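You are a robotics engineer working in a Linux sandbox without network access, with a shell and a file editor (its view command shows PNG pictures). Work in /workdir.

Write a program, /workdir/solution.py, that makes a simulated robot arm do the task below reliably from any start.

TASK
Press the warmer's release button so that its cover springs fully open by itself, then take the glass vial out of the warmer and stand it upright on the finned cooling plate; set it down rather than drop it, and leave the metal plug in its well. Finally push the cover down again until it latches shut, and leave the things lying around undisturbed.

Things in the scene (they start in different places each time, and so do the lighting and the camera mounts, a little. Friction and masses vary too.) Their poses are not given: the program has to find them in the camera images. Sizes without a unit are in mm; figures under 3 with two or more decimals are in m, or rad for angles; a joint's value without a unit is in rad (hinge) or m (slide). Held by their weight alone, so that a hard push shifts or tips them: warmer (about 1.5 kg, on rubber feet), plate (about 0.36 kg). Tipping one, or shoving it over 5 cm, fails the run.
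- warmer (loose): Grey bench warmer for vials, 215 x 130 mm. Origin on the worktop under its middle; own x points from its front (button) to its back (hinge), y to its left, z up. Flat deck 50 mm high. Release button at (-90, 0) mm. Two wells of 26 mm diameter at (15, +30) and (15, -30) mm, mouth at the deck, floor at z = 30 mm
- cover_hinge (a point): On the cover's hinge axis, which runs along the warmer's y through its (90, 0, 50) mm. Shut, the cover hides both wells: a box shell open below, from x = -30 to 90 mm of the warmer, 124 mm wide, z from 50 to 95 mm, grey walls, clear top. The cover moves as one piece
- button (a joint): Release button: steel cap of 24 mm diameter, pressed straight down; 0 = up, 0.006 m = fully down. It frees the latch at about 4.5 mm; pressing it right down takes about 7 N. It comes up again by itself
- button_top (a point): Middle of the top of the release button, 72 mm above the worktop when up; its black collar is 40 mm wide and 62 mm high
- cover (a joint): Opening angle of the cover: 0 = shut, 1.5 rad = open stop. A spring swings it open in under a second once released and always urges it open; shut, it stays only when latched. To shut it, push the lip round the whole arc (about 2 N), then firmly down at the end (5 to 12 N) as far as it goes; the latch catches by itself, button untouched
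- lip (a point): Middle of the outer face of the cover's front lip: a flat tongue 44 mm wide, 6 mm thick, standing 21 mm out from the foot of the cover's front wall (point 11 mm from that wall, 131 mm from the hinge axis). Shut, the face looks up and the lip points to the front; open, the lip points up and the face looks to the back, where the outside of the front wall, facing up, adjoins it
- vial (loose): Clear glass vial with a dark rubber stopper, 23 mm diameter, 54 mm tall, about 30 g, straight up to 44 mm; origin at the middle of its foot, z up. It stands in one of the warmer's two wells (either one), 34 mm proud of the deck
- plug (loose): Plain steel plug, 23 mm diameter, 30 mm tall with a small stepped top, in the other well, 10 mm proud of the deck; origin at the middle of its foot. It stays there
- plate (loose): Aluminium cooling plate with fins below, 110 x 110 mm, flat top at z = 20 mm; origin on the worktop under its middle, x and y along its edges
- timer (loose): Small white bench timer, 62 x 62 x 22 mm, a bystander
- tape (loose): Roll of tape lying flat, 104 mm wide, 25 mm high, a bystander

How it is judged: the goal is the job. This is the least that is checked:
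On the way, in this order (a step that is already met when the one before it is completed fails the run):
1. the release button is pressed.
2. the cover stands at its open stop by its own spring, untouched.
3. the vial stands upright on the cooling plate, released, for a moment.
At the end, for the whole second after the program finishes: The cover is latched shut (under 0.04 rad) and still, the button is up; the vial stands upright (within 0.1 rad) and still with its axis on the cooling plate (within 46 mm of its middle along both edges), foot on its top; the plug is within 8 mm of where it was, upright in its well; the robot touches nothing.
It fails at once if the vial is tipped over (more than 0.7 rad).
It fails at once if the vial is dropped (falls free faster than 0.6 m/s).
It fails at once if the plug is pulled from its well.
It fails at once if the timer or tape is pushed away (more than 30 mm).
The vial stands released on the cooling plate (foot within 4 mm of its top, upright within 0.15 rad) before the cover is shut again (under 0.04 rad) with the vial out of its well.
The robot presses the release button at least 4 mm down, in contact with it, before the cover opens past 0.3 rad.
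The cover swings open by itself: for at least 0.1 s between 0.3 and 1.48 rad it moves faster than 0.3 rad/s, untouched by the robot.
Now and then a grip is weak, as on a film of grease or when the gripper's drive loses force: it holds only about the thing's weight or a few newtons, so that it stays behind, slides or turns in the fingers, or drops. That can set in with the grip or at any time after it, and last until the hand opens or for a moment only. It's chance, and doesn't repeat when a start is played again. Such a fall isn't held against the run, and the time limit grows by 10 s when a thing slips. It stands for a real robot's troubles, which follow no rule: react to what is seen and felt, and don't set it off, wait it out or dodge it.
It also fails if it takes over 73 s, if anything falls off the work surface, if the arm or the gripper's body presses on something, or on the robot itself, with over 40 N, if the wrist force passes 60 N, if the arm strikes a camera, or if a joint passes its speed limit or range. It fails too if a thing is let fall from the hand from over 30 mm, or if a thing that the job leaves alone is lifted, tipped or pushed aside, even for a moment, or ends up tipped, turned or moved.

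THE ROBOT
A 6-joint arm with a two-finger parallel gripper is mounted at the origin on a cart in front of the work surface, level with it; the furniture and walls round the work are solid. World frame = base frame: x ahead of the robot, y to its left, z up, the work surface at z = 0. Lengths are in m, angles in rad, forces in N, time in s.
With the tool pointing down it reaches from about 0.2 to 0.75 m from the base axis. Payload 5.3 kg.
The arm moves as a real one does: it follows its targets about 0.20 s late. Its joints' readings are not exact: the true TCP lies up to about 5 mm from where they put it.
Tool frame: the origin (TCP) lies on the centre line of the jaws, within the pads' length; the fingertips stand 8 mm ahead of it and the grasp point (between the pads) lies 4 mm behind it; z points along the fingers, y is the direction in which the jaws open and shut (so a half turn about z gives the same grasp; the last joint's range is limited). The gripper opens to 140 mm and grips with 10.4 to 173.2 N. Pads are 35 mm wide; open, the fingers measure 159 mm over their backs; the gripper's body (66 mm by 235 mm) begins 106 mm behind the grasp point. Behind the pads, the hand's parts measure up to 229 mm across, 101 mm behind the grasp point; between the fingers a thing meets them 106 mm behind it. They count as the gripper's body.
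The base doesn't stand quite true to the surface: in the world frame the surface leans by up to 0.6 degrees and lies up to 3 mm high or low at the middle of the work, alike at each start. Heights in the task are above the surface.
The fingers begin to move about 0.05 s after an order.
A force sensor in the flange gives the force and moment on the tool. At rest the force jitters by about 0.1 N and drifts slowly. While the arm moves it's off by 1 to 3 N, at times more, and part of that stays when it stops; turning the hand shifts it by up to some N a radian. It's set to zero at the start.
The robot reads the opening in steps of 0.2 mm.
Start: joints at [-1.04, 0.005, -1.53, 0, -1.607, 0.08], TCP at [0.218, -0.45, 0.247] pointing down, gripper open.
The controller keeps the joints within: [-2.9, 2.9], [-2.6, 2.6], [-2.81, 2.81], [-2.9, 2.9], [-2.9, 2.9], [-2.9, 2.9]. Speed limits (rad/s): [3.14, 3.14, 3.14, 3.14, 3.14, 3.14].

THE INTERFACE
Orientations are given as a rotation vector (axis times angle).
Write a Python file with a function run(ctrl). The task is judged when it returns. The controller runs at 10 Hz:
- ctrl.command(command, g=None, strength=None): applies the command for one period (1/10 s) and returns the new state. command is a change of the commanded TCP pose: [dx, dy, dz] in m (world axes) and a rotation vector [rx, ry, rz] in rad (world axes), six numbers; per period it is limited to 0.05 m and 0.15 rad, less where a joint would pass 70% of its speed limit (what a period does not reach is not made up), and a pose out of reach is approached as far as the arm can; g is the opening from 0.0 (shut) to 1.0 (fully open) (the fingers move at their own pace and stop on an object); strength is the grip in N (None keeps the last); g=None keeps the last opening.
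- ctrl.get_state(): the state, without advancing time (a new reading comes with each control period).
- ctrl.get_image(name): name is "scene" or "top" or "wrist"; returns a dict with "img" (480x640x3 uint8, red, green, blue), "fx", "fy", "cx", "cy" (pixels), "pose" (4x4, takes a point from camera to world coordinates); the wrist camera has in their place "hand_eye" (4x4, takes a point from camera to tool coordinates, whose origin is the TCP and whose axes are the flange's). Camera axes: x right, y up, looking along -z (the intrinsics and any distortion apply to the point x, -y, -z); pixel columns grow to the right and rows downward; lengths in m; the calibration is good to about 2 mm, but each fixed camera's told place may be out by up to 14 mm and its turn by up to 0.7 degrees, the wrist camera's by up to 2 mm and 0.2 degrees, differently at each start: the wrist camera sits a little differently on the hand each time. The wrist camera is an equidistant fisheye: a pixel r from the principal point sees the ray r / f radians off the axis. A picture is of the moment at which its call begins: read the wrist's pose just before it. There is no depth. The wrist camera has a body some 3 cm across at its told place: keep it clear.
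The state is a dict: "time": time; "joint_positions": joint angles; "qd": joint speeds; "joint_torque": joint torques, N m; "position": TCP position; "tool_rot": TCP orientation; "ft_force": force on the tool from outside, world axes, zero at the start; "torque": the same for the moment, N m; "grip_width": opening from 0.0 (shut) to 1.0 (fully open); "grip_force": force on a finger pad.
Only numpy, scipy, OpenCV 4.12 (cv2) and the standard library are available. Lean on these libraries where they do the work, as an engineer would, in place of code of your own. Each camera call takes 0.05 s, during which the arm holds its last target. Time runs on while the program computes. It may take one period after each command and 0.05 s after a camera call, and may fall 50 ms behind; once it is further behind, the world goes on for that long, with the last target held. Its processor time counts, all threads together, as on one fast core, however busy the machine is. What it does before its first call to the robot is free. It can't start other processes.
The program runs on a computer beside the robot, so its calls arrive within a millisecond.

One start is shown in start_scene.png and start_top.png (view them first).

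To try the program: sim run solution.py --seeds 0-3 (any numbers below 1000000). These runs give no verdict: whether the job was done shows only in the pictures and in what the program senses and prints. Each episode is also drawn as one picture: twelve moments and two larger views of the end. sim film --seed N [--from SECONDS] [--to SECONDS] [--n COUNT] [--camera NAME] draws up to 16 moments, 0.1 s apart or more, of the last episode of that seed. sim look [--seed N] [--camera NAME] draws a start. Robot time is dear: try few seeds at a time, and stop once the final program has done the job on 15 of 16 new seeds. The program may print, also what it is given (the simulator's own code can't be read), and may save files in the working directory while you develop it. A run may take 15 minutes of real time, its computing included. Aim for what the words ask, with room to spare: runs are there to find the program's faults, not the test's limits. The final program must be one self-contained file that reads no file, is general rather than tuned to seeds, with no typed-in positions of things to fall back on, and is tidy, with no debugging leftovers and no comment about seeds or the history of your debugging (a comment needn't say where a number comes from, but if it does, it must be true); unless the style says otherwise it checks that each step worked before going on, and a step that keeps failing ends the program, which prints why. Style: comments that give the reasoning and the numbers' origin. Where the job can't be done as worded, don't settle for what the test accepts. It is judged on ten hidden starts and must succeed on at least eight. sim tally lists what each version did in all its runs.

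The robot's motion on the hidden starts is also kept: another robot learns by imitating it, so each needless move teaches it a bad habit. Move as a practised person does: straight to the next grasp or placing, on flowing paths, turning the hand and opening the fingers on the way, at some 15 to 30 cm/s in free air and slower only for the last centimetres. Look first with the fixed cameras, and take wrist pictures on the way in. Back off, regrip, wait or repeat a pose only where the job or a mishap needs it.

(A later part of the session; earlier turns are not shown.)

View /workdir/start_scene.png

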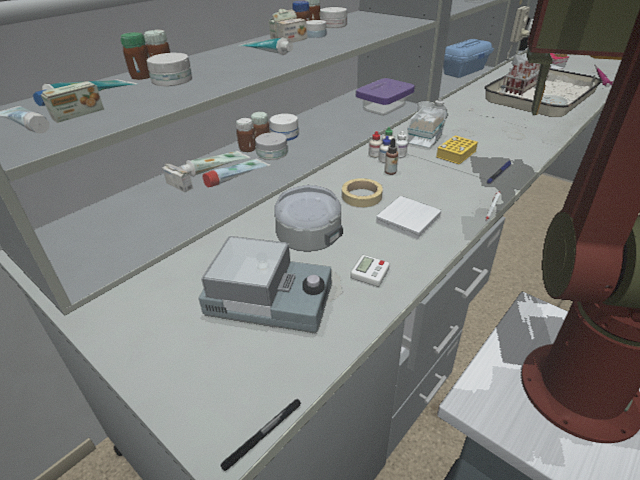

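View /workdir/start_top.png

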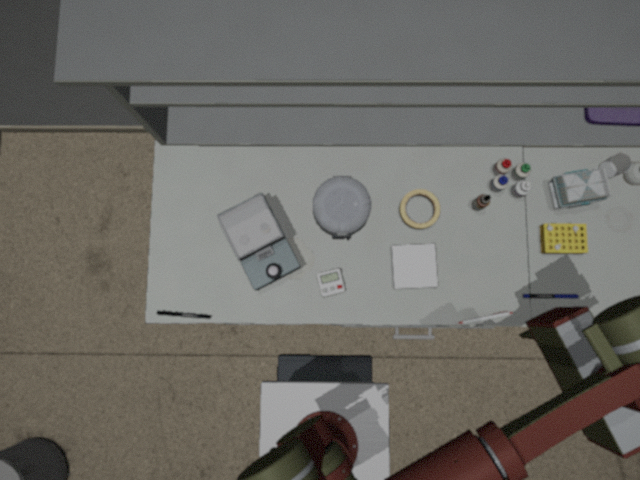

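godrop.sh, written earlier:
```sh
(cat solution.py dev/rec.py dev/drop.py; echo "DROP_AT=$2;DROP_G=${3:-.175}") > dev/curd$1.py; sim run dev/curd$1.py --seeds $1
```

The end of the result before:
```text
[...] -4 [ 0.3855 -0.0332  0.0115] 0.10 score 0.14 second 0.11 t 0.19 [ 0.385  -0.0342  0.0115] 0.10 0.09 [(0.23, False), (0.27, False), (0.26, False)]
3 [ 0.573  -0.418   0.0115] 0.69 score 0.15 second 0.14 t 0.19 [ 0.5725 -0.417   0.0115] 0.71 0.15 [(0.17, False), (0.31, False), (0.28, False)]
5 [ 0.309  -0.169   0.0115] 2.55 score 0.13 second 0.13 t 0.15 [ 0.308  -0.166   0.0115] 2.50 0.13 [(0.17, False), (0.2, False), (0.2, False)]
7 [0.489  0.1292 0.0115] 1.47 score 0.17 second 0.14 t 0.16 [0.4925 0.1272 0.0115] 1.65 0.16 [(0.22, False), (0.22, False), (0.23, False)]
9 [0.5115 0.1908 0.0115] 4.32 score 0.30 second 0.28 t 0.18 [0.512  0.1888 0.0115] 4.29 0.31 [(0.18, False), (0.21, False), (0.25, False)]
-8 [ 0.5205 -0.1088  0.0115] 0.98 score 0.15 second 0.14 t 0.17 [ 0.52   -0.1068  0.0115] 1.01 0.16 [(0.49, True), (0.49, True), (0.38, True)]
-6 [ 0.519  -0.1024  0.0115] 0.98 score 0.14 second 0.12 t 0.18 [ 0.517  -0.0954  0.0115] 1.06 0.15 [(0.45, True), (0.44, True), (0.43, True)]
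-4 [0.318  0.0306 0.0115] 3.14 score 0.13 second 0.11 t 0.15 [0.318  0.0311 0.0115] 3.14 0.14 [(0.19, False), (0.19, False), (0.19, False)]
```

```bash
cd /workdir; PYTHONPATH=dev python3 - <<'E'
from ed import *
sub("(-6, 0), (4, -17), (4, 17), (33, 0), (51, 0)","(-6, 0), (-1, -17), (-1, 17), (8, -17), (8, 17), (33, 0), (51, 0)")
sub("pale = at(grey, (41, 0), (33, 0), (22, 0), (12, 0), (4, 0))","pale = at(grey, (41, 0), (33, -5), (33, 5), (22, -5), (22, 5), (12, 0), (4, 0))")
sub("def best_square(scores, grid, yaws):\n    k, i, j = np.unravel_index(scores.argmax(), scores.shape)\n    return np.r_[grid[i, j, :2], 0.0, yaws[k]], scores[k, i, j]",
    "def best_pose(scores, grid, yaws):\n    k, i, j = np.unravel_index(scores.argmax(), scores.shape)\n    return np.r_[grid[i, j, :2], 0.0, yaws[k]], scores[k, i, j]")
t=t.replace("best_square","best_pose")
import ed; ed.t=t.replace("best_square","best_pose") if False else ed.t.replace("best_square","best_pose")
sub('''Vial = namedtuple("Vial", "foot lying", defaults=[None])''','''# Where the vial rests: the point of the surface under its middle and, if it lies on its side,
# the direction from its foot to its stopper.
Vial = namedtuple("Vial", "spot lying", defaults=[None])''')
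between("    def stopper_in_hand","    def stopper_in_hand",'''    def surface_heights(self, points):
        """The height above the bench of what is under the points: the deck, the plate or nothing."""
        on_deck = (np.abs(to_local(self.warmer, points)[..., :2]) < (107.5, 65)).all(-1)
        on_plate = (np.abs(to_local(self.plate, points)[..., :2]) < PLATE_HALF / MM).all(-1)
        return np.select([on_deck, on_plate], [DECK * MM, PLATE_TOP], 0.0)

    def loose_vial(self, view, near):
        """The vial in a well, or standing or lying on one of the surfaces round near; else None."""
        vial = self.vial_in_well(view)
        if vial and shows_liquid(view, vial.spot + [0, 0, 0.002]):
            return vial
        best, vial = LYING_SEEN, None
        directions = np.arange(0, 2 * np.pi, np.pi / 32)
        for height in (0.0, PLATE_TOP, DECK * MM):
            z = self.level + height
            top, score = stopper_near(view, np.r_[near[:2], z + VIAL_HEIGHT], 0.07)
            spot = np.r_[top[:2], z]
            if score > 2 * STOPPER_SEEN and self.surface_heights(spot) == height and shows_liquid(view, spot):
                return Vial(spot)
            scores, grid = lying_scores(view, near, z + VIAL_WIDTH / 2, 0.18, 0.0015, directions)
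            pose, score = best_pose(scores * (self.surface_heights(grid) == height), grid, directions)
            print("  lying", height, pose, score)
            if score > best:
                best, vial = score, Vial(np.r_[pose[:2], z], pose[3])
        return vial

''')
between("    def grasp(self","    def let_go",'''    def grasp(self, vial):
        """Take an upright vial from above. The jaws open across the warmer, which at the wells
        keeps the gripper's long body clear of the open cover."""
        arm = self.arm
        grip = hand(vial.spot + [0, 0, GRASP_HEIGHT], self.warmer[3], JAW_OPENING)
        overhead = np.linalg.norm(arm.target[:2] - grip[:2]) < 0.004
        arm.move(lambda: [grip] if overhead else [raised(grip, 0.07), raised(grip, 0.035), grip])
        arm.settle()
        return self.close_on_vial()

    def close_on_vial(self):
        self.arm.set_jaws(0.0)
        print("grip", self.arm.opening, self.arm.state["grip_force"], self.arm.state["ft_force"])
        if abs(self.arm.opening - VIAL_WIDTH) < 0.003 and self.arm.grips[-1] > GRIP / 3:
            return True
        self.arm.set_jaws(JAW_OPENING)
        return False

''')
sub('''        """Take the grasped vial to the plate and stand it there. False if the grip fails."""''','''        """Take the grasped vial to the plate and stand it there. False if the grip fails: a vial
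        that slips while still over its place is put back, to be gripped anew; later there is no
        nearer safe place than the plate, so the hand goes on and allows for the slide."""''')
sub("        if self.holding():                      # still over where it stood: put it back\n","        if self.holding():\n")
sub('''        readings = [0.0]
        self.slide = 0.0
''','''        readings = [0.0]
''')
sub('''            readings.append(seated - self.stopper_in_hand(view))
            self.slide = max(np.mean(readings[-2:]), readings[-1] - 0.003, 0.0)     # each is good to 3 mm
''','''            readings.append(seated - self.stopper_in_hand(view))

        def slide():
            return max(np.mean(readings[-2:]), readings[-1] - 0.003, 0.0)       # each is good to 3 mm
''')
sub("        self.slide = 0.0                        # how far the vial has slid out of the fingers\n","")
sub("place[2], self.slide)","place[2])")
ed.t=ed.t.replace("self.slide","slide()")
between("    def search_vial","    # ---- shutting",'''    def stand_up(self, vial):
        """Pick up a lying vial and stand it on the plate, by a quarter turn about the jaws' axis.
        The hand picks nearly upright, as there is little room on the bench, and leans just enough
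        that its body clears the bench when it has turned. False if this fails."""
        arm = self.arm
        sightings = [vial]

        def watch(view):
            spot, lying = sightings[-1]
            directions = lying + np.linspace(-0.2, 0.2, 9)
            pose, score = best_pose(*lying_scores(view, spot, spot[2] + VIAL_WIDTH / 2, 0.015, MM, directions), directions)
            print("  lying", pose, score)
            if score > LYING_SEEN:
                sightings.append(Vial(np.r_[pose[:2], spot[2]], pose[3]))

        def grip():
            # The last joint turns 2.7 rad either way of straight out; the closing jaws turn a
            # vial that points further round. The fingers' low corner stays 3 mm off the surface.
            spot, lying = sightings[-1]
            outward = np.arctan2(spot[1], spot[0])
            turn = (vial.lying - outward + np.pi) % (2 * np.pi) - np.pi + lying - vial.lying
            skew = max(abs(turn) - 2.7, 0.0)
            return hand(spot + [0, 0, 0.008], outward + np.clip(turn, -2.7, 2.7),
                        VIAL_WIDTH + 0.012 + 0.05 * skew, pitch=PICK_LEAN)

        arm.move(lambda: [raised(grip(), z) for z in (0.16, 0.08, 0.03)], speed=0.2, end_speed=0.03, watch=watch)
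        if len(sightings) == 1:                 # not seen again from closer by
            return False
        start = grip()
        if arm.feel_down(arm.free_lift() + 4, start[2] + 0.003, 2 * CREEP):
            arm.ease()
        arm.settle()
        if not self.close_on_vial():
            return False

        # The hand lies down across the arm's reach, to the side away from the warmer, where its
        # joints have room; it turns to that heading first so that the wrist keeps off the base.
        start = arm.target
        across = np.arctan2(self.plate[1], self.plate[0]) + np.copysign(np.pi / 2, self.warmer[1] - self.plate[1])
        place = hand(np.r_[self.plate[:2], self.level + PLATE_TOP + VIAL_HEIGHT / 2], across, pitch=PICK_LEAN - np.pi / 2)
        place[:2] += (vial.spot[2] + VIAL_WIDTH / 2 - arm.tip[2]) * about_z(across)[:2, 0]
        high = CARRY_HEIGHT + GRASP_HEIGHT
        route = [raised(start, 0.04), raised(start, high - start[2]), hand(np.r_[place[:2], high], across),
                 raised(place, high - place[2]), raised(place, 0.04), raised(place, 0.011)]
        if not arm.move(lambda: route, speed=0.2, end_speed=CREEP, stop=lambda: not self.holding()):
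            return False
        self.let_go(place)
        return True

    def rise_clear(self, height, opening, end_speed=0.0):
        """Straight up off whatever is between the fingers, then stand the hand upright."""
        start = self.arm.target
        rise = max(self.level + height - start[2], 0.0)
        self.arm.move(lambda: [raised(start, min(rise, 0.05), max(start[6], JAW_OPENING)),
                               hand(start[:3] + [0, 0, rise], start[3], opening)],
                      speed=0.2, end_speed=end_speed)

    def search_vial(self):
        """Look for the vial from where the hand is, then from above that spot, the warmer and the
        plate, with the fingers opened out of the picture."""
        arm = self.arm
        if arm.opening < JAW_OPENING / 2:
            arm.set_jaws(JAW_OPENING)
        view = arm.look()
        vial = self.vial_in_well(view)
        if vial and np.linalg.norm(vial.spot[:2] - arm.tip[:2]) < 0.01:
            return vial
        self.rise_clear(LOOK_HEIGHT, FULL_OPENING)
        for spot in (arm.target[:2], (self.warmer[:2] + self.plate[:2]) / 2, self.at(-60, 0, 0)[:2], self.plate[:2]):
            if np.linalg.norm(spot - arm.target[:2]) > MM:
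                arm.move(lambda: [hand(np.r_[spot, LOOK_HEIGHT], np.arctan2(spot[1], spot[0]), FULL_OPENING)])
            arm.settle()
            vial = self.loose_vial(arm.look(), spot)
            if vial:
                return vial
        raise Failure("the vial can't be found")

    def stands_on_plate(self):
        """Withdraw from the released vial and see whether it stands where it was put."""
        arm = self.arm
        if abs(arm.target[4]) > 0.1:
            self.rise_clear(LOOK_HEIGHT, JAW_OPENING)
        else:
            above = raised(arm.target, 0.045)
            arm.move(lambda: [above], end_speed=0.15)
        score = stopper_near(arm.look(), np.r_[self.plate[:2], self.level + PLATE_TOP + VIAL_HEIGHT], 0.008)[1]
        print("placed", score)
        return score > STOPPER_SEEN

    def move_vial(self, vial):
        for _ in range(TRIES):
            if vial.lying is not None:
                released = self.stand_up(vial)
            elif np.abs(to_local(self.plate, vial.spot)[:2]).max() < 30:
                return                          # found standing well within the plate
            else:
                released = self.grasp(vial) and self.carry()
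            if released and self.stands_on_plate():
                return
            print("The vial did not reach the plate; looking for it.")
            vial = self.search_vial()
        raise Failure("the vial keeps slipping")

''')
sub('''                    self.track_warmer(view, shut=False)
                    return self.vial_in_well''','''                    self.track_warmer(view, shut=False)
                    return self.vial_in_well''')
sub('''            # The button resists''','''            if self.plate is None:
                raise Failure("the wrist camera doesn't find the plate")
            # The button resists''')
sub("GRASP_HEIGHT = 0.025","LYING_SEEN = 0.22                               # a lying vial scores 0.27 to 0.5\nGRASP_HEIGHT = 0.025")
sub("\nSPEED, CREEP","LOOK_HEIGHT = 0.215                             # fingertips above the open lip, 0.191 high\nPICK_LEAN = 0.3                                 # rad: of the hand when it takes a lying vial\n\nSPEED, CREEP")
sub("over = self.at(0, 0, 215)[2] - start[2]      # the open lip's tip is 191 mm high","over = max(self.level + LOOK_HEIGHT - start[2], 0.0)")
sub('''A radian of turning counts
        as 0.3 m, which keeps it below the controller's 0.15 rad per period."""''','''A radian of turning counts
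        as 0.3 m, which keeps it below the controller's 0.15 rad per period, and a radian of tilting
        as 0.45 m, as that swings the wrist, 0.42 m behind the TCP."""''')
sub("[1, 1, 1, 0.3, 0.3, 0.3]","[1, 1, 1, 0.3, 0.45, 0.45]")
save()
E
python3 dev/t3.py | cut -c1-120 | head -9;  sh dev/godrop.sh 30 1.5 | grep -v -E "  plate|warmer|square|held"
```

```text
-5 [0.4783 0.0331 0.0115] 1.67 score 0.42 second 0.37 t 0.44 [0.4783 0.0331 0.0115] 1.69 0.41 [(0.33, False), (0.28, Fal
-4 [0.4783 0.0316 0.0115] 1.67 score 0.49 second 0.36 t 0.20 [0.4793 0.0326 0.0115] 1.67 0.49 [(0.37, False), (0.35, Fal
-3 [0.4783 0.0331 0.0115] 1.67 score 0.42 second 0.36 t 0.19 [0.4773 0.0326 0.0115] 1.77 0.44 [(0.36, False), (0.3, Fals
-5 [ 0.4387 -0.1155  0.0115] 3.44 score 0.33 second 0.17 t 0.20 [ 0.4382 -0.1155  0.0115] 3.49 0.34 [(0.21, False), (0.2
-4 [ 0.4357 -0.1155  0.0115] 3.63 score 0.31 second 0.12 t 0.20 [ 0.4377 -0.1175  0.0115] 3.51 0.34 [(0.23, False), (0.2
-3 [ 0.4402 -0.117   0.0115] 3.63 score 0.27 second 0.11 t 0.20 [ 0.4402 -0.1165  0.0115] 3.51 0.28 [(0.18, False), (0.1
-5 [ 0.5415 -0.1726  0.0115] 2.75 score 0.41 second 0.11 t 0.18 [ 0.541  -0.1716  0.0115] 2.75 0.42 [(0.18, False), (0.1
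-4 [ 0.54   -0.1726  0.0115] 2.65 score 0.30 second 0.12 t 0.24 [ 0.5425 -0.1731  0.0115] 2.75 0.31 [(0.18, False), (0.1
-3 [ 0.54   -0.1741  0.0115] 2.75 score 0.29 second 0.09 t 0.20 [ 0.54   -0.1731  0.0115] 2.65 0.31 [(0.15, False), (0.1
seed 30: ran (38.7 s, 0.8 s of it while the program computed)
  peaks (forces smoothed over 0.04 s; joint_speed as a share of its limit): {'wrist_N': 20.6, 'joint_speed': 0.35}
  printed:
    mount [0.1472 0.1229] 0.725
    level -0.000222348521171839
    angle 1.4500000000000002
      wells [(0.47, array([16.0957, 29.7774, 84.    ])), (-0.03, array([ 20.6153, -29.3154,  84.    ]))]
    grip 0.022374055595153246 24.999886751174927 [-0.6543 -3.3627  1.3671]
    SLIP 10.8667 0.0026583036350677123 [0.0, 0.0, 0.0, 0.0] 0.021500000000000002
    The vial did not reach the plate; looking for it.
      wells [(0.01, array([14.3154, 35.6153, 84.    ])), (-0.0, array([ 14.726 , -33.5951,  84.    ]))]
      wells [(-0.07, array([15.6846, 24.3847, 84.    ])), (0.01, array([ 16.7976, -30.137 ,  84.    ]))]
      lying 0.0 [0.4814 0.0303 0.     1.669 ] 0.41248176
      lying 0.02 [ 0.2759 -0.1332  0.      0.    ] 0.0
      lying 0.05 [0.4379 0.1398 0.     2.5525] 0.14775716
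      lying [0.4814 0.0303 0.     1.769 ] 0.41625044
      lying [0.4824 0.0313 0.     1.669 ] 0.4188726
      lying [0.4824 0.0313 0.     1.669 ] 0.46050942
      lying [0.4834 0.0313 0.     1.719 ] 0.49837983
      lying [0.4834 0.0303 0.     1.719 ] 0.49581274
      lying [0.4814 0.0303 0.     1.769 ] 0.4944323
      lying [0.4794 0.0293 0.     1.719 ] 0.5007355
      lying [0.4794 0.0273 0.     1.719 ] 0.50105894
      lying [0.4804 0.0283 0.     1.719 ] 0.5042341
    grip 0.022595580898075555 24.995715622558237 [ 0.7018 -2.8595  2.9312]
    down True 0.051200522724816865 0.04677765147882816
    placed 0.42123452
    latch True [-45.9835  -0.5558  55.969 ] -0.0022304978824268726 21.133079700838
    angle 0.0
    /workdir/data/run_2202366.pk
seed 30 drawn, picture: /workdir/pics/film_14_30.png
1 run
```

```bash
cd /workdir; sim film --seed 30 --from 14 --to 32 --n 16
```

```text
picture: /workdir/pics/part_0_30.png
```

View /workdir/pics/part_0_30.png

```bash
cd /workdir; (sh dev/godrop.sh 31 2.2; sh dev/godrop.sh 32 3.0;  sh dev/godrop.sh 33 0.6 )| grep -v -E "  plate|warmer|square|held"
```

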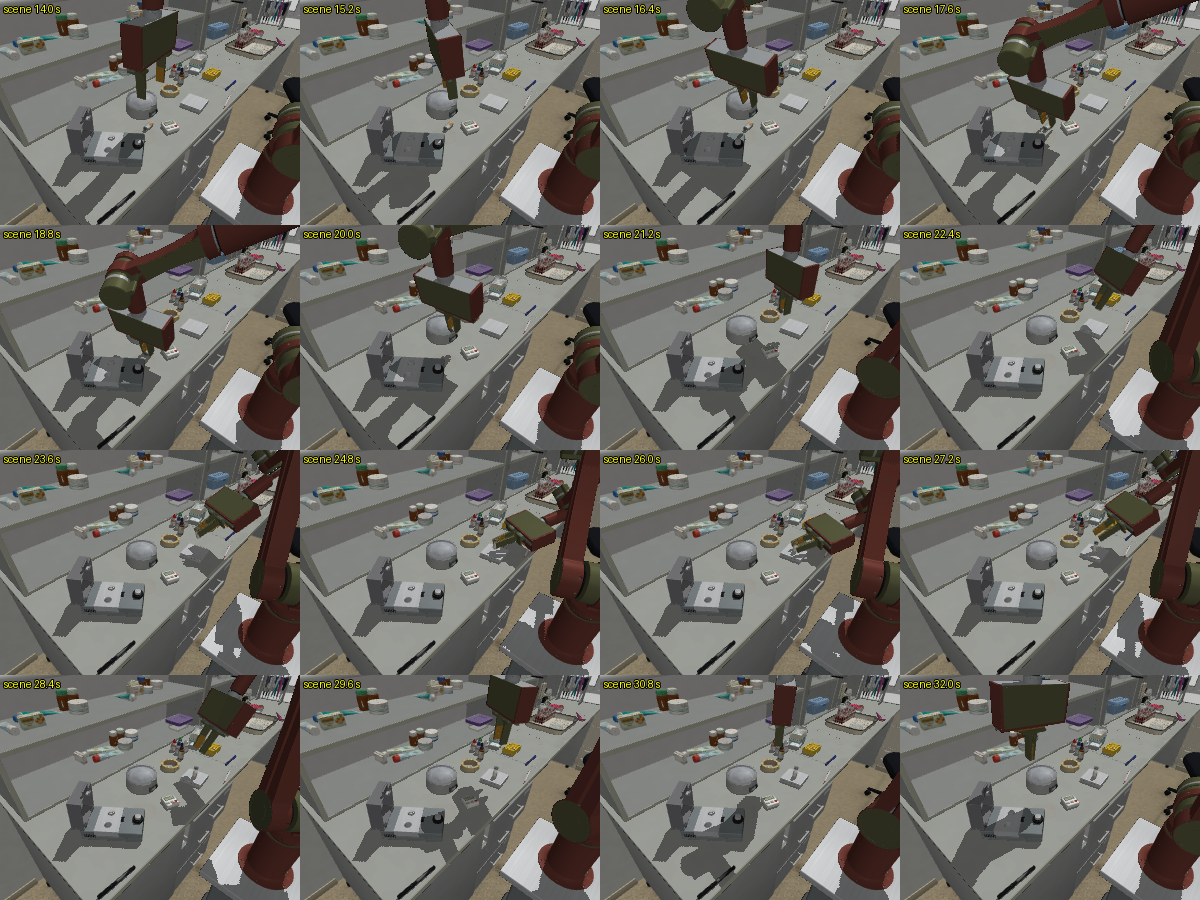

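```text
seed 31: ran (42.28 s, 0.47 s of it while the program computed)
  peaks (forces smoothed over 0.04 s; joint_speed as a share of its limit): {'wrist_N': 23.67, 'joint_speed': 0.35}
  printed:
    mount [1.5128 1.7904] 0.95
    level -0.00020152878798503082
    angle 1.4500000000000002
      wells [(-0.02, array([14.1379, 34.8741, 84.    ])), (0.34, array([ 14.7537, -28.6074,  84.    ]))]
    grip 0.022374055595153246 24.999748170375824 [-4.1061 -0.0244  1.2412]
    SLIP 11.0667 0.0026583036350677123 [0.0, 0.0, 0.0, 0.0] 0.014500000000000002
    The vial did not reach the plate; looking for it.
      wells [(0.0, array([15.2061, 26.8051, 84.    ])), (-0.0, array([  9.4296, -30.9853,  84.    ]))]
      wells [(-0.0, array([ 9.4296, 29.0147, 84.    ])), (-0.0, array([  9.7162, -30.5755,  84.    ]))]
      lying 0.0 [ 0.4327 -0.1182  0.      3.927 ] 0.3076763
      lying 0.02 [ 0.4192 -0.2367  0.      1.5708] 0.08247126
      lying 0.05 [ 0.2677 -0.3447  0.      0.    ] 0.0
      lying [ 0.4327 -0.1192  0.      3.927 ] 0.3366517
      lying [ 0.4347 -0.1192  0.      3.877 ] 0.319609
      lying [ 0.4337 -0.1192  0.      3.927 ] 0.34221873
      lying [ 0.4357 -0.1202  0.      3.877 ] 0.30931526
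      lying [ 0.4337 -0.1222  0.      3.927 ] 0.25598538
      lying [ 0.4337 -0.1202  0.      3.827 ] 0.27571046
      lying [ 0.4357 -0.1172  0.      3.927 ] 0.26633587
      lying [ 0.4367 -0.1162  0.      3.927 ] 0.2148564
      lying [ 0.4347 -0.1142  0.      3.927 ] 0.17588018
      lying [ 0.4377 -0.1162  0.      3.927 ] 0.14381333
    grip 0.022595580898075555 26.436819020022995 [-4.4071 -2.155   9.1833]
    down True 0.04822616868550576 0.04679847121201497
    placed 0.5
    latch True [-46.0268  -0.6243  54.2967] -0.0023572760093448775 19.305829174689716
    angle 0.0
    /workdir/data/run_2203909.pk
seed 31 drawn, picture: /workdir/pics/film_15_31.png
1 run
seed 32: ran (39.83 s, 0.42 s of it while the program computed)
  peaks (forces smoothed over 0.04 s; joint_speed as a share of its limit): {'wrist_N': 22.35, 'joint_speed': 0.35}
  printed:
    mount [ 0.3551 -0.0575] 0.875
    level -0.00024981712375606036
    angle 1.4500000000000002
      wells [(0.4, array([16.2867, 29.229 , 84.    ])), (-0.01, array([ 16.3752, -35.4872,  84.    ]))]
    grip 0.022374055595153246 25.00036507844925 [2.7229 1.6875 1.6912]
    SLIP 12.2417 0.0026583036350677123 [0.0, 0.0, 0.0, 0.0] 0.0025000000000000005
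    The vial did not reach the plate; looking for it.
      wells [(0.0, array([16.8892, 25.3706, 84.    ])), (0.01, array([ 19.0303, -30.0834,  84.    ]))]
      wells [(-0.0, array([10.2838, 29.9115, 84.    ])), (-0.01, array([ 14.229 , -31.2867,  84.    ]))]
      lying 0.0 [ 0.4887 -0.1362  0.      0.4909] 0.39427844
      lying 0.02 [ 0.4377 -0.3027  0.      1.3744] 0.041449808
      lying 0.05 [ 0.2742 -0.4332  0.      0.    ] 0.0
      lying [ 0.4887 -0.1382  0.      0.4409] 0.40951484
      lying [ 0.4897 -0.1402  0.      0.3909] 0.2678073
      lying [ 0.4887 -0.1392  0.      0.4909] 0.41708982
      lying [ 0.4877 -0.1382  0.      0.4909] 0.4508574
      lying [ 0.4867 -0.1392  0.      0.5909] 0.4042958
      lying [ 0.4867 -0.1412  0.      0.4909] 0.37278533
      lying [ 0.4867 -0.1422  0.      0.4909] 0.32171294
      lying [ 0.4847 -0.1412  0.      0.5909] 0.18009652
      lying [ 0.4867 -0.1372  0.      0.4409] 0.12477507
    grip 0.022595580898075555 25.516450034515188 [2.6756 2.8729 2.9457]
    down True 0.048296203011340716 0.04675018287624394
    placed 0.44201413
    latch True [-45.9682  -0.3805  52.473 ] -0.0021964976962062788 24.055637312495936
    angle 0.0
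    /workdir/data/run_2205928.pk
seed 32 drawn, picture: /workdir/pics/film_16_32.png
1 run
seed 33: ran (28.9 s, 0.3 s of it while the program computed)
  peaks (forces smoothed over 0.04 s; joint_speed as a share of its limit): {'wrist_N': 21.12, 'joint_speed': 0.23}
  printed:
    mount [2.3793 0.2347] 0.875
    level -0.000315250864776101
    angle 1.5
      wells [(0.07, array([20.4435, 31.539 , 84.    ])), (0.37, array([ 14.3712, -29.0755,  84.    ]))]
    grip 0.022374055595153246 25.0000137090683 [-0.5571 -2.5127  1.8921]
    SLIP 9.85 0.0008861012116892375 [0.0, 0.0, 0.0, 0.0] 0.0
    The vial did not reach the plate; looking for it.
      wells [(-0.05, array([ 9.5565, 28.461 , 84.    ])), (0.49, array([ 17.2337, -30.1033,  84.    ]))]
      wells [(-0.0, array([10.4293, 27.973 , 84.    ])), (0.41, array([ 17.2853, -28.9865,  84.    ]))]
    grip 0.022374055595153246 24.999826848506927 [-0.0198 -2.7157  2.0208]
    down True 0.04787003051365033 0.0446847491352239
    placed 0.36877343
    latch True [-45.9708  -0.3401  55.3377] -0.002251855773708532 18.921257559261242
    angle 0.0
    /workdir/data/run_2207641.pk
seed 33 drawn, picture: /workdir/pics/film_17_33.png
1 run
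```

```bash
cd /workdir; PYTHONPATH=dev python3 - <<'E'
import ed,re
from ed import *
sub('''        print("down", arm.feel_down(arm.free_lift() + 3.5, place[2] - 0.007), arm.tip[2], place[2])
''','''        arm.feel_down(arm.free_lift() + 3.5, place[2] - 0.007)
''')
between('            print("latch"',"            arm.ease()","            arm.feel_down(free + 12, shut[2] - 0.008)\n")
ed.t=''.join(l for l in ed.t.splitlines(True) if not (re.match(r'\s*print\(',l) and 'Stopped' not in l and 'did not reach' not in l) and 'set_printoptions' not in l)
sub('''        view.clear, clear = np.ones_like(view.clear), view.clear
        shift, share = fit_edges(view, lambda p: view.from_tool(tips + [p[0], p[1], 0]), (0, 0), (3.0, 3.0))
        view.clear = clear
''','''        unmasked = copy(view)
        unmasked.clear = np.ones_like(view.clear)
        shift, share = fit_edges(unmasked, lambda p: view.from_tool(tips + [p[0], p[1], 0]), (0, 0), (3.0, 3.0))
''')
sub("from collections import namedtuple\n","from collections import namedtuple\nfrom copy import copy\n")
sub("if not self.mount_known:","if not self.mount_known and arm.opening < 0.002:")
sub("        arm.step(raised(arm.target, 0, opening=0.0))\n","        arm.target = raised(arm.target, 0, opening=0.0)     # the fingers shut as the arm sets off\n")
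sub("speed=0.1, end_speed=CREEP)","speed=0.06, end_speed=CREEP)")
sub("        self.half_opening = state[\"grip_width\"] * FULL_OPENING / 2 / MM\n","")
sub("gap = self.half_opening - 3","gap = state[\"grip_width\"] * FULL_OPENING / 2 / MM - 3")
sub("        if share > 0.5:","        if share > 0.45:                        # shadows and the frame hide a third of the edges")
save()
E
cat -n solution.py | sed -n '1,60p;385,800p'; awk 'length>120' solution.py
```

```text
     1	"""Open the vial warmer, stand its vial on the cooling plate, and latch the cover again.
     2	
     3	The fixed cameras give the rough layout. Wrist pictures, taken while moving, are matched to edge
     4	models of the things and steer the end of each move. Every contact is ended by the force sensor.
     5	Lengths are in m unless marked mm. Sizes are the task's unless marked as measured in pictures.
     6	"""
     7	from collections import namedtuple
     8	from copy import copy
     9	
    10	import cv2
    11	import numpy as np
    12	from scipy.interpolate import BSpline
    13	from scipy.optimize import least_squares
    14	from scipy.spatial.transform import Rotation
    15	
    16	cv2.setNumThreads(1)
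    17	
    18	MM = 1e-3
    19	PERIOD, PICTURE_TIME = 0.1, 0.05
    20	TIP_AHEAD, FULL_OPENING = 0.008, 0.140          # fingertips ahead of the TCP; widest opening
    21	TIP_HALF = 9.5                                  # mm: shut fingers are 159 - 140 mm thick at the tip
    22	FINGER_TAPER = 0.12                             # rad: slope of a finger's back, measured in pictures
    23	BENCH_MIDDLE, BENCH_HALF = (0.5, 0.0), (0.25, 0.55)   # search area: the arm's reach, ahead of it
    24	
    25	# The warmer's own frame, in mm.
    26	BUTTON = np.array([-90.0, 0.0, 72.0])
    27	HINGE = np.array([90.0, 0.0, 50.0])
    28	WELLS = ((15.0, 30.0), (15.0, -30.0))
    29	DECK, WELL_FLOOR, BUTTON_TRAVEL = 50.0, 30.0, 6.0
    30	COVER_LENGTH, LIP_END, LIP_THICK, OPEN_ANGLE = 120.0, 141.0, 6.0, 1.5
    31	
    32	PLATE_TOP, PLATE_HALF = 0.020, 0.054             # the flat of its top, as measured in pictures
    33	VIAL_HEIGHT, VIAL_WIDTH = 0.054, 0.023
    34	STOPPER_RADIUS = 0.010                          # measured in wrist pictures
    35	STOPPER_SEEN = 0.15                             # a stopper scores 0.2 to 0.5, the plug about 0.1 or less
    36	LYING_SEEN = 0.22                               # a lying vial scores 0.27 to 0.5
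    37	GRASP_HEIGHT = 0.025                            # fingertips over the vial's foot: 5 mm over the deck
    38	CARRY_HEIGHT = 0.105                            # the foot then clears the button and the bench's clutter
    39	LOOK_HEIGHT = 0.215                             # fingertips above the open lip, 0.191 high
    40	PICK_LEAN = 0.3                                 # rad: of the hand when it takes a lying vial
    41	
    42	SPEED, CREEP, ACCEL = 0.28, 0.012, 0.5          # free air and feeling for contact (m/s); m/s^2
    43	GRIP = 25.0                                     # N: some 80 times the vial's weight
    44	JAW_OPENING = 0.046                             # 11 mm each side of the vial, well short of the plug
    45	FORCE_LIMIT = 45.0                              # N: above any planned push, below the 60 N allowed
    46	TRIES = 4
    47	
    48	
    49	# Where the vial rests: the point of the surface under its middle and, if it lies on its side,
    50	# the direction from its foot to its stopper.
    51	Vial = namedtuple("Vial", "spot lying", defaults=[None])
    52	
    53	
    54	class Failure(Exception):
    55	    """A step that can't be completed; the message says why."""
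    56	
    57	
    58	# ---------------------------------------------------------------- geometry and cameras
    59	
    60	def about_z(angle):
   385	
   386	class Arm:
   387	    def __init__(self, ctrl):
   388	        self.ctrl = ctrl
   389	        self.state = ctrl.get_state()
   390	        heading, pitch, roll = Rotation.from_rotvec(self.state["tool_rot"]).as_euler("ZYX")
   391	        self.target = hand(self.tip, heading, self.opening, pitch, roll % (2 * np.pi) - np.pi)
   392	        self.speed = 0.0
   393	        self.lifts, self.grips = [], []         # history of the upward force and of the pad force
   394	        self.mount_error = np.zeros(3)
   395	
   396	    @property
   397	    def tip(self):
   398	        return self.state["position"] + Rotation.from_rotvec(self.state["tool_rot"]).apply([0, 0, TIP_AHEAD])
   399	
   400	    @property
   401	    def opening(self):
   402	        return self.state["grip_width"] * FULL_OPENING
   403	
   404	    def look(self):
   405	        return WristView(self.ctrl.get_image("wrist"), self.state, self.mount_error)
   406	
   407	    def step(self, target):
   408	        turn = (orientation(target) * orientation(self.target).inv()).as_rotvec()
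   409	        self.state = self.ctrl.command(np.r_[tcp(target) - tcp(self.target), turn],
   410	                                       g=float(np.clip(target[6] / FULL_OPENING, 0, 1)), strength=GRIP)
   411	        self.target = np.array(target)
   412	        self.lifts.append(self.state["ft_force"][2])
   413	        self.grips.append(self.state["grip_force"])
   414	        if np.linalg.norm(self.state["ft_force"]) > FORCE_LIMIT:
   415	            self.ctrl.command(np.r_[self.state["position"] - tcp(target), 0, 0, 0])
   416	            raise Failure("the hand met something hard")
   417	
   418	    def move(self, route, speed=SPEED, end_speed=0.0, watch=None, stop=None):
   419	        """Flow through the waypoints that route() returns, rounding the corners (they are the
   420	        control points of a quadratic B-spline). watch(view) gets a wrist picture every third
   421	        period; the waypoints then glide to wherever route() has come to put them. Returns False
   422	        if stop() cut the move short."""
   423	        points = np.vstack([self.target, route()])
   424	        degree = min(2, len(points) - 1)
   425	        knots = np.r_[[0] * degree, np.linspace(0, 1, len(points) - degree + 1), [1] * degree]
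   426	        u = np.linspace(0, 1, 200)
   427	        times = self.timing(BSpline(knots, points, degree)(u), speed, end_speed)
   428	        clock, count, self.speed = 0.0, 0, 0.0
   429	        while clock < times[-1]:
   430	            clock += PERIOD
   431	            count += 1
   432	            if watch and count % 3 == 0 and times[-1] - clock > 2 * PERIOD:
   433	                watch(self.look())
   434	                clock += PICTURE_TIME
   435	            points[1:] += 0.5 * (np.array(route()) - points[1:])
   436	            self.step(BSpline(knots, points, degree)(np.interp(clock, times, u)))
   437	            if stop and stop():
   438	                return False
   439	        self.speed = end_speed
   440	        return True
   441	
   442	    def timing(self, path, speed, end_speed):
   443	        """Times along a path under the speed and acceleration limits. A radian of turning counts
   444	        as 0.3 m, which keeps it below the controller's 0.15 rad per period, and a radian of tilting
   445	        as 0.45 m, as that swings the wrist, 0.42 m behind the TCP."""
   446	        steps = np.diff(path[:, :6], axis=0) * [1, 1, 1, 0.3, 0.45, 0.45]
   447	        lengths = np.linalg.norm(steps, axis=1) + 1e-9
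   448	        bends = np.linalg.norm(np.diff(steps / lengths[:, None], axis=0), axis=1) / lengths[1:]
   449	        v = np.r_[self.speed, np.minimum(speed, np.sqrt(2 * ACCEL / (bends + 1e-9))), end_speed]
   450	        for i in range(1, len(v)):
   451	            v[i] = min(v[i], np.sqrt(v[i - 1] ** 2 + 2 * ACCEL * lengths[i - 1]))
   452	        for i in range(len(v) - 2, -1, -1):
   453	            v[i] = min(v[i], np.sqrt(v[i + 1] ** 2 + 2 * ACCEL * lengths[i]))
   454	        return np.r_[0, np.cumsum(2 * lengths / (v[1:] + v[:-1]))]
   455	
   456	    def feel_down(self, force, lowest, speed=CREEP):
   457	        """Creep down until the upward force reads force; False if the fingertips reach the
   458	        height lowest first."""
   459	        self.speed = 0.0
   460	        while self.lifts[-1] < force:
   461	            if self.tip[2] < lowest:
   462	                return False
   463	            self.step(raised(self.target, -speed * PERIOD))
   464	        return True
   465	
   466	    def free_lift(self):
   467	        """The sensor's offset wanders, so it is taken afresh from the last second in free air."""
   468	        return np.median(self.lifts[-10:])
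   469	
   470	    def ease(self):
   471	        """The arm trails its target and would go on pressing: bring the target back to it."""
   472	        self.step(raised(self.target, max(self.tip[2] - self.target[2], 0.0)))
   473	
   474	    def settle(self):
   475	        """Let the arm, which trails its target, arrive."""
   476	        for _ in range(6):
   477	            before = self.tip
   478	            self.step(self.target)
   479	            if np.linalg.norm(self.tip - before) < 2 * MM:
   480	                return
   481	
   482	    def set_jaws(self, opening):
   483	        """Open or close the fingers and wait until they stop."""
   484	        target = np.r_[self.target[:6], opening]
   485	        for count in range(10):
   486	            before = self.opening
   487	            self.step(target)
   488	            if count and abs(self.opening - before) < MM:
   489	                return
   490	
   491	
   492	# ---------------------------------------------------------------- the job
   493	
   494	class Job:
   495	    def __init__(self, ctrl):
   496	        self.arm = Arm(ctrl)
   497	        top = View(ctrl.get_image("top"))
   498	        self.warmer = find_warmer(top)
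   499	        self.squares = plate_candidates(top, self.warmer)
   500	        self.plate = None
   501	        self.level = 0.0                        # the bench's height as the arm reckons it
   502	        self.warmer_seen = self.mount_known = False
   503	
   504	    def at(self, *point_mm):
   505	        """Where the arm finds a point of the warmer."""
   506	        return to_world(np.r_[self.warmer[:2], self.level, self.warmer[3]], point_mm)
   507	
   508	    # ---- looking
   509	
   510	    def check_mount(self, view):
   511	        """The wrist camera's place is only known to 2 mm. The shut fingers show its error: their
   512	        backs slope from 9 mm at the tip to 12 mm at 30 mm behind it (measured in pictures)."""
   513	        tips = np.vstack([line((17.5, s * 9, 8), (17.5, s * 12, -22)) for s in (-1, 1)]
   514	                         + [line((17.5, s * 3, 8), (17.5, s * 9, 8), 6) for s in (-1, 1)])
   515	        unmasked = copy(view)
   516	        unmasked.clear = np.ones_like(view.clear)
   517	        shift, share = fit_edges(unmasked, lambda p: view.from_tool(tips + [p[0], p[1], 0]), (0, 0), (3.0, 3.0))
   518	        if share > 0.7:
   519	            self.arm.mount_error = self.arm.mount_error - np.r_[shift, 0] * MM
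   520	            self.mount_known = True
   521	
   522	    def track_warmer(self, view, shut):
   523	        """Refine the warmer's pose. The top camera may be 3 cm out, so the first wrist picture
   524	        has to find the button afresh."""
   525	        guess = self.warmer
   526	        if not self.warmer_seen:
   527	            if not view.sees(view.project(to_world(guess, [BUTTON, (-30, 62, 95), (-30, -62, 95)]))).all():
   528	                return
   529	            guess = pose_from_button(collars(view, self.at(*BUTTON), (0.045, 0.045), 0.001, 1)[0], guess[3])
   530	        edges = warmer_edges(to_local(guess, view.eye), shut)
   531	        pose, share = fit_edges(view, lambda p: to_world(p, edges), guess, (0.003, 0.003, 0.002, 0.03))
   532	        if share > 0.45:                        # shadows and the frame hide a third of the edges
   533	            self.warmer, self.warmer_seen = pose, True
   534	
   535	    def track_plate(self, view):
   536	        """Refine the plate's pose; until it is known, try the top camera's candidates in turn."""
   537	        for guess in self.squares if self.plate is None else [self.plate]:
   538	            if view.sees(view.project(to_world(guess, plate_edges()[:, 0]))).mean() < 0.8:
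   539	                continue
   540	            if self.plate is None:
   541	                yaws = guess[3] + np.array([-0.05, 0.0, 0.05])
   542	                guess, score = best_pose(*square_scores(view, guess[:2], (0.04, 0.04), 0.002, yaws), yaws)
   543	                if score < 0.55:
   544	                    continue
   545	            pose, share = fit_edges(view, lambda p: to_world(p, plate_edges()), guess, (0.004, 0.004, 0.003, 0.05))
   546	            if share > 0.7:
   547	                self.plate = pose
   548	                return
   549	
   550	    def vial_in_well(self, view):
   551	        """The stopper is a dark disc over one of the wells; the plug is bright and lower."""
   552	        tops = to_world(self.warmer, [(*well, WELL_FLOOR + VIAL_HEIGHT / MM) for well in WELLS])
   553	        found = [stopper_near(view, top, 0.004) for top in tops]
   554	        top, score = max(found, key=lambda f: f[1])
   555	        return Vial(np.r_[top[:2], self.level + WELL_FLOOR * MM]) if score > STOPPER_SEEN else None
   556	
   557	    def surface_heights(self, points):
   558	        """The height above the bench of what is under the points: the deck, the plate or nothing."""
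   559	        on_deck = (np.abs(to_local(self.warmer, points)[..., :2]) < (107.5, 65)).all(-1)
   560	        on_plate = (np.abs(to_local(self.plate, points)[..., :2]) < PLATE_HALF / MM).all(-1)
   561	        return np.select([on_deck, on_plate], [DECK * MM, PLATE_TOP], 0.0)
   562	
   563	    def loose_vial(self, view, near):
   564	        """The vial in a well, or standing or lying on one of the surfaces round near; else None."""
   565	        vial = self.vial_in_well(view)
   566	        if vial and shows_liquid(view, vial.spot + [0, 0, 0.002]):
   567	            return vial
   568	        best, vial = LYING_SEEN, None
   569	        directions = np.arange(0, 2 * np.pi, np.pi / 32)
   570	        for height in (0.0, PLATE_TOP, DECK * MM):
   571	            z = self.level + height
   572	            top, score = stopper_near(view, np.r_[near[:2], z + VIAL_HEIGHT], 0.07)
   573	            spot = np.r_[top[:2], z]
   574	            if score > 2 * STOPPER_SEEN and self.surface_heights(spot) == height and shows_liquid(view, spot):
   575	                return Vial(spot)
   576	            scores, grid = lying_scores(view, near, z + VIAL_WIDTH / 2, 0.18, 0.0015, directions)
   577	            pose, score = best_pose(scores * (self.surface_heights(grid) == height), grid, directions)
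   578	            if score > best:
   579	                best, vial = score, Vial(np.r_[pose[:2], z], pose[3])
   580	        return vial
   581	
   582	    def stopper_in_hand(self, view):
   583	        """How far the held vial's stopper shows behind the fingertips."""
   584	        behind = np.arange(0, VIAL_HEIGHT - GRASP_HEIGHT + 0.006, 0.5 * MM)
   585	        tops = view.from_tool([(0, 0, (TIP_AHEAD - b) / MM) for b in behind])
   586	        scores = stopper_scores(view, tops, view.tool[:3, :3])
   587	        return behind[scores.argmax()]
   588	
   589	    # ---- opening the cover
   590	
   591	    def open_cover(self):
   592	        """Press the button until the cover stands open; returns the vial."""
   593	        arm = self.arm
   594	
   595	        def over_button(z, opening=0.0):
   596	            return hand(self.at(*BUTTON[:2], z), self.warmer[3], opening)
   597	
   598	        def watch(view):
   599	            if self.plate is None or np.linalg.norm(view.eye[:2] - self.plate[:2]) < 0.12:
   600	                self.track_plate(view)
   601	            if np.linalg.norm(view.eye[:2] - self.warmer[:2]) < 0.2:
   602	                if not self.mount_known and arm.opening < 0.002:
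   603	                    self.check_mount(view)
   604	                self.track_warmer(view, shut=True)
   605	
   606	        arm.target = raised(arm.target, 0, opening=0.0)     # the fingers shut as the arm sets off
   607	        heights = (170, 105, 78)
   608	        for _ in range(TRIES):
   609	            if not arm.move(lambda: [over_button(z) for z in heights], end_speed=CREEP, watch=watch,
   610	                            stop=lambda: not self.warmer_seen and arm.target[2] < 0.13):
   611	                arm.settle()
   612	                watch(arm.look())
   613	                heights = (125, 78)
   614	                continue
   615	            if self.plate is None:
   616	                raise Failure("the wrist camera doesn't find the plate")
   617	            # The button resists with some 4 to 7 N along its travel, so 9 N is its bottom stop.
   618	            # The arm is stiff (about 12 N/mm), hence the slower approach to that stop.
   619	            free, lowest = arm.free_lift(), self.at(*BUTTON)[2] - 0.014
   620	            if not (arm.feel_down(free + 3, lowest) and arm.feel_down(free + 9, lowest, CREEP / 2)):
   621	                raise Failure("the button is not felt where it was seen")
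   622	            self.level = arm.tip[2] - (BUTTON[2] - BUTTON_TRAVEL) * MM
   623	            arm.ease()
   624	            arm.move(lambda: [over_button(85), over_button(95), over_button(115, JAW_OPENING)], end_speed=0.08)
   625	            for _ in range(6):                  # the swing takes under a second
   626	                view = arm.look()
   627	                angle = cover_angle(view, self.warmer)
   628	                if angle > OPEN_ANGLE - 0.15:
   629	                    self.track_warmer(view, shut=False)
   630	                    return self.vial_in_well(view) or self.search_vial()
   631	                arm.speed = 0.0
   632	                arm.step(arm.target)
   633	            if angle > 0.3:
   634	                raise Failure("the cover stopped part of the way open")
   635	            heights = (95, 78)
   636	        raise Failure("the cover doesn't open" if self.warmer_seen else "the wrist camera doesn't find the warmer")
   637	
   638	    # ---- moving the vial
   639	
   640	    def holding(self):
   641	        return self.arm.opening > 0.012         # even the vial's neck is wider
   642	
   643	    def grip_weak(self):
   644	        return max(self.arm.grips[-2:]) < GRIP / 3
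   645	
   646	    def grasp(self, vial):
   647	        """Take an upright vial from above. The jaws open across the warmer, which at the wells
   648	        keeps the gripper's long body clear of the open cover."""
   649	        arm = self.arm
   650	        grip = hand(vial.spot + [0, 0, GRASP_HEIGHT], self.warmer[3], JAW_OPENING)
   651	        overhead = np.linalg.norm(arm.target[:2] - grip[:2]) < 0.004
   652	        arm.move(lambda: [grip] if overhead else [raised(grip, 0.07), raised(grip, 0.035), grip])
   653	        arm.settle()
   654	        return self.close_on_vial()
   655	
   656	    def close_on_vial(self):
   657	        self.arm.set_jaws(0.0)
   658	        if abs(self.arm.opening - VIAL_WIDTH) < 0.003 and self.arm.grips[-1] > GRIP / 3:
   659	            return True
   660	        self.arm.set_jaws(JAW_OPENING)
   661	        return False
   662	
   663	    def let_go(self, place):
   664	        """Lower the vial until its foot is felt to land, near the hand pose place, and release it.
   665	        In a weak grip it slides up instead of being felt, which ends the same way."""
   666	        arm = self.arm
   667	        arm.feel_down(arm.free_lift() + 3.5, place[2] - 0.007)
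   668	        arm.ease()
   669	        arm.set_jaws(JAW_OPENING)
   670	
   671	    def carry(self):
   672	        """Take the grasped vial to the plate and stand it there. False if the grip fails: a vial
   673	        that slips while still over its place is put back, to be gripped anew; later there is no
   674	        nearer safe place than the plate, so the hand goes on and allows for the slide."""
   675	        arm = self.arm
   676	        start = arm.target
   677	        seated = self.stopper_in_hand(arm.look())
   678	        readings = [0.0]
   679	
   680	        def watch(view):
   681	            readings.append(seated - self.stopper_in_hand(view))
   682	
   683	        def slide():
   684	            return max(np.mean(readings[-2:]), readings[-1] - 0.003, 0.0)       # each is good to 3 mm
   685	
   686	        def place():
   687	            return hand(np.r_[self.plate[:2], self.level + PLATE_TOP + GRASP_HEIGHT + slide()], self.side_heading())
   688	
   689	        def route():
   690	            high = self.level + CARRY_HEIGHT + GRASP_HEIGHT + slide()
   691	            return [raised(start, 0.6 * (high - start[2])), raised(start, high - start[2]),
   692	                    raised(place(), high - place()[2]), raised(place(), 0.03), raised(place(), 0.009)]
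   693	
   694	        def over_start():
   695	            return np.linalg.norm(arm.target[:2] - start[:2]) < 0.001
   696	
   697	        def slipping():
   698	            return not self.holding() or over_start() and (self.grip_weak() or slide() > 0.012)
   699	
   700	        if arm.move(route, end_speed=CREEP, watch=watch, stop=slipping):
   701	            self.let_go(place())
   702	            return True
   703	        arm.settle()
   704	        if self.holding():
   705	            back = raised(start, max(seated - self.stopper_in_hand(arm.look()), 0.0))
   706	            if arm.target[2] > back[2] + 0.006:
   707	                arm.move(lambda: [raised(back, 0.005)], speed=0.06, end_speed=CREEP)
   708	            self.let_go(back)
   709	        return False
   710	
   711	    def side_heading(self):
   712	        """The heading for shutting the cover. The hand takes it on while carrying the vial, as the
   713	        arm's own swing to the plate turns it most of the way."""
   714	        return self.warmer[3] - np.pi / 2
   715	
   716	    def stand_up(self, vial):
   717	        """Pick up a lying vial and stand it on the plate, by a quarter turn about the jaws' axis.
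   718	        The hand picks nearly upright, as there is little room on the bench, and leans just enough
   719	        that its body clears the bench when it has turned. False if this fails."""
   720	        arm = self.arm
   721	        sightings = [vial]
   722	
   723	        def watch(view):
   724	            spot, lying = sightings[-1]
   725	            directions = lying + np.linspace(-0.2, 0.2, 9)
   726	            pose, score = best_pose(*lying_scores(view, spot, spot[2] + VIAL_WIDTH / 2, 0.015, MM, directions), directions)
   727	            if score > LYING_SEEN:
   728	                sightings.append(Vial(np.r_[pose[:2], spot[2]], pose[3]))
   729	
   730	        def grip():
   731	            # The last joint turns 2.7 rad either way of straight out; the closing jaws turn a
   732	            # vial that points further round. The fingers' low corner stays 3 mm off the surface.
   733	            spot, lying = sightings[-1]
   734	            outward = np.arctan2(spot[1], spot[0])
   735	            turn = (vial.lying - outward + np.pi) % (2 * np.pi) - np.pi + lying - vial.lying
   736	            skew = max(abs(turn) - 2.7, 0.0)
   737	            return hand(spot + [0, 0, 0.008], outward + np.clip(turn, -2.7, 2.7),
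   738	                        VIAL_WIDTH + 0.012 + 0.05 * skew, pitch=PICK_LEAN)
   739	
   740	        arm.move(lambda: [raised(grip(), z) for z in (0.16, 0.08, 0.03)], speed=0.2, end_speed=0.03, watch=watch)
   741	        if len(sightings) == 1:                 # not seen again from closer by
   742	            return False
   743	        start = grip()
   744	        if arm.feel_down(arm.free_lift() + 4, start[2] + 0.003, 2 * CREEP):
   745	            arm.ease()
   746	        arm.settle()
   747	        if not self.close_on_vial():
   748	            return False
   749	
   750	        # The hand lies down across the arm's reach, to the side away from the warmer, where its
   751	        # joints have room; it turns to that heading first so that the wrist keeps off the base.
   752	        start = arm.target
   753	        across = np.arctan2(self.plate[1], self.plate[0]) + np.copysign(np.pi / 2, self.warmer[1] - self.plate[1])
   754	        place = hand(np.r_[self.plate[:2], self.level + PLATE_TOP + VIAL_HEIGHT / 2], across, pitch=PICK_LEAN - np.pi / 2)
   755	        place[:2] += (vial.spot[2] + VIAL_WIDTH / 2 - arm.tip[2]) * about_z(across)[:2, 0]
   756	        high = CARRY_HEIGHT + GRASP_HEIGHT
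   757	        route = [raised(start, 0.04), raised(start, high - start[2]), hand(np.r_[place[:2], high], across),
   758	                 raised(place, high - place[2]), raised(place, 0.04), raised(place, 0.011)]
   759	        if not arm.move(lambda: route, speed=0.2, end_speed=CREEP, stop=lambda: not self.holding()):
   760	            return False
   761	        self.let_go(place)
   762	        return True
   763	
   764	    def rise_clear(self, height, opening, end_speed=0.0):
   765	        """Straight up off whatever is between the fingers, then stand the hand upright."""
   766	        start = self.arm.target
   767	        rise = max(self.level + height - start[2], 0.0)
   768	        self.arm.move(lambda: [raised(start, min(rise, 0.05), max(start[6], JAW_OPENING)),
   769	                               hand(start[:3] + [0, 0, rise], start[3], opening)],
   770	                      speed=0.2, end_speed=end_speed)
   771	
   772	    def search_vial(self):
   773	        """Look for the vial from where the hand is, then from above that spot, the warmer and the
   774	        plate, with the fingers opened out of the picture."""
   775	        arm = self.arm
   776	        if arm.opening < JAW_OPENING / 2:
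   777	            arm.set_jaws(JAW_OPENING)
   778	        view = arm.look()
   779	        vial = self.vial_in_well(view)
   780	        if vial and np.linalg.norm(vial.spot[:2] - arm.tip[:2]) < 0.01:
   781	            return vial
   782	        self.rise_clear(LOOK_HEIGHT, FULL_OPENING)
   783	        for spot in (arm.target[:2], (self.warmer[:2] + self.plate[:2]) / 2, self.at(-60, 0, 0)[:2], self.plate[:2]):
   784	            if np.linalg.norm(spot - arm.target[:2]) > MM:
   785	                arm.move(lambda: [hand(np.r_[spot, LOOK_HEIGHT], np.arctan2(spot[1], spot[0]), FULL_OPENING)])
   786	            arm.settle()
   787	            vial = self.loose_vial(arm.look(), spot)
   788	            if vial:
   789	                return vial
   790	        raise Failure("the vial can't be found")
   791	
   792	    def stands_on_plate(self):
   793	        """Withdraw from the released vial and see whether it stands where it was put."""
   794	        arm = self.arm
   795	        if abs(arm.target[4]) > 0.1:
   796	            self.rise_clear(LOOK_HEIGHT, JAW_OPENING)
   797	        else:
   798	            above = raised(arm.target, 0.045)
   799	            arm.move(lambda: [above], end_speed=0.15)
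   800	        score = stopper_near(arm.look(), np.r_[self.plate[:2], self.level + PLATE_TOP + VIAL_HEIGHT], 0.008)[1]
            pose, score = best_pose(*lying_scores(view, spot, spot[2] + VIAL_WIDTH / 2, 0.015, MM, directions), directions)
        place = hand(np.r_[self.plate[:2], self.level + PLATE_TOP + VIAL_HEIGHT / 2], across, pitch=PICK_LEAN - np.pi / 2)
```

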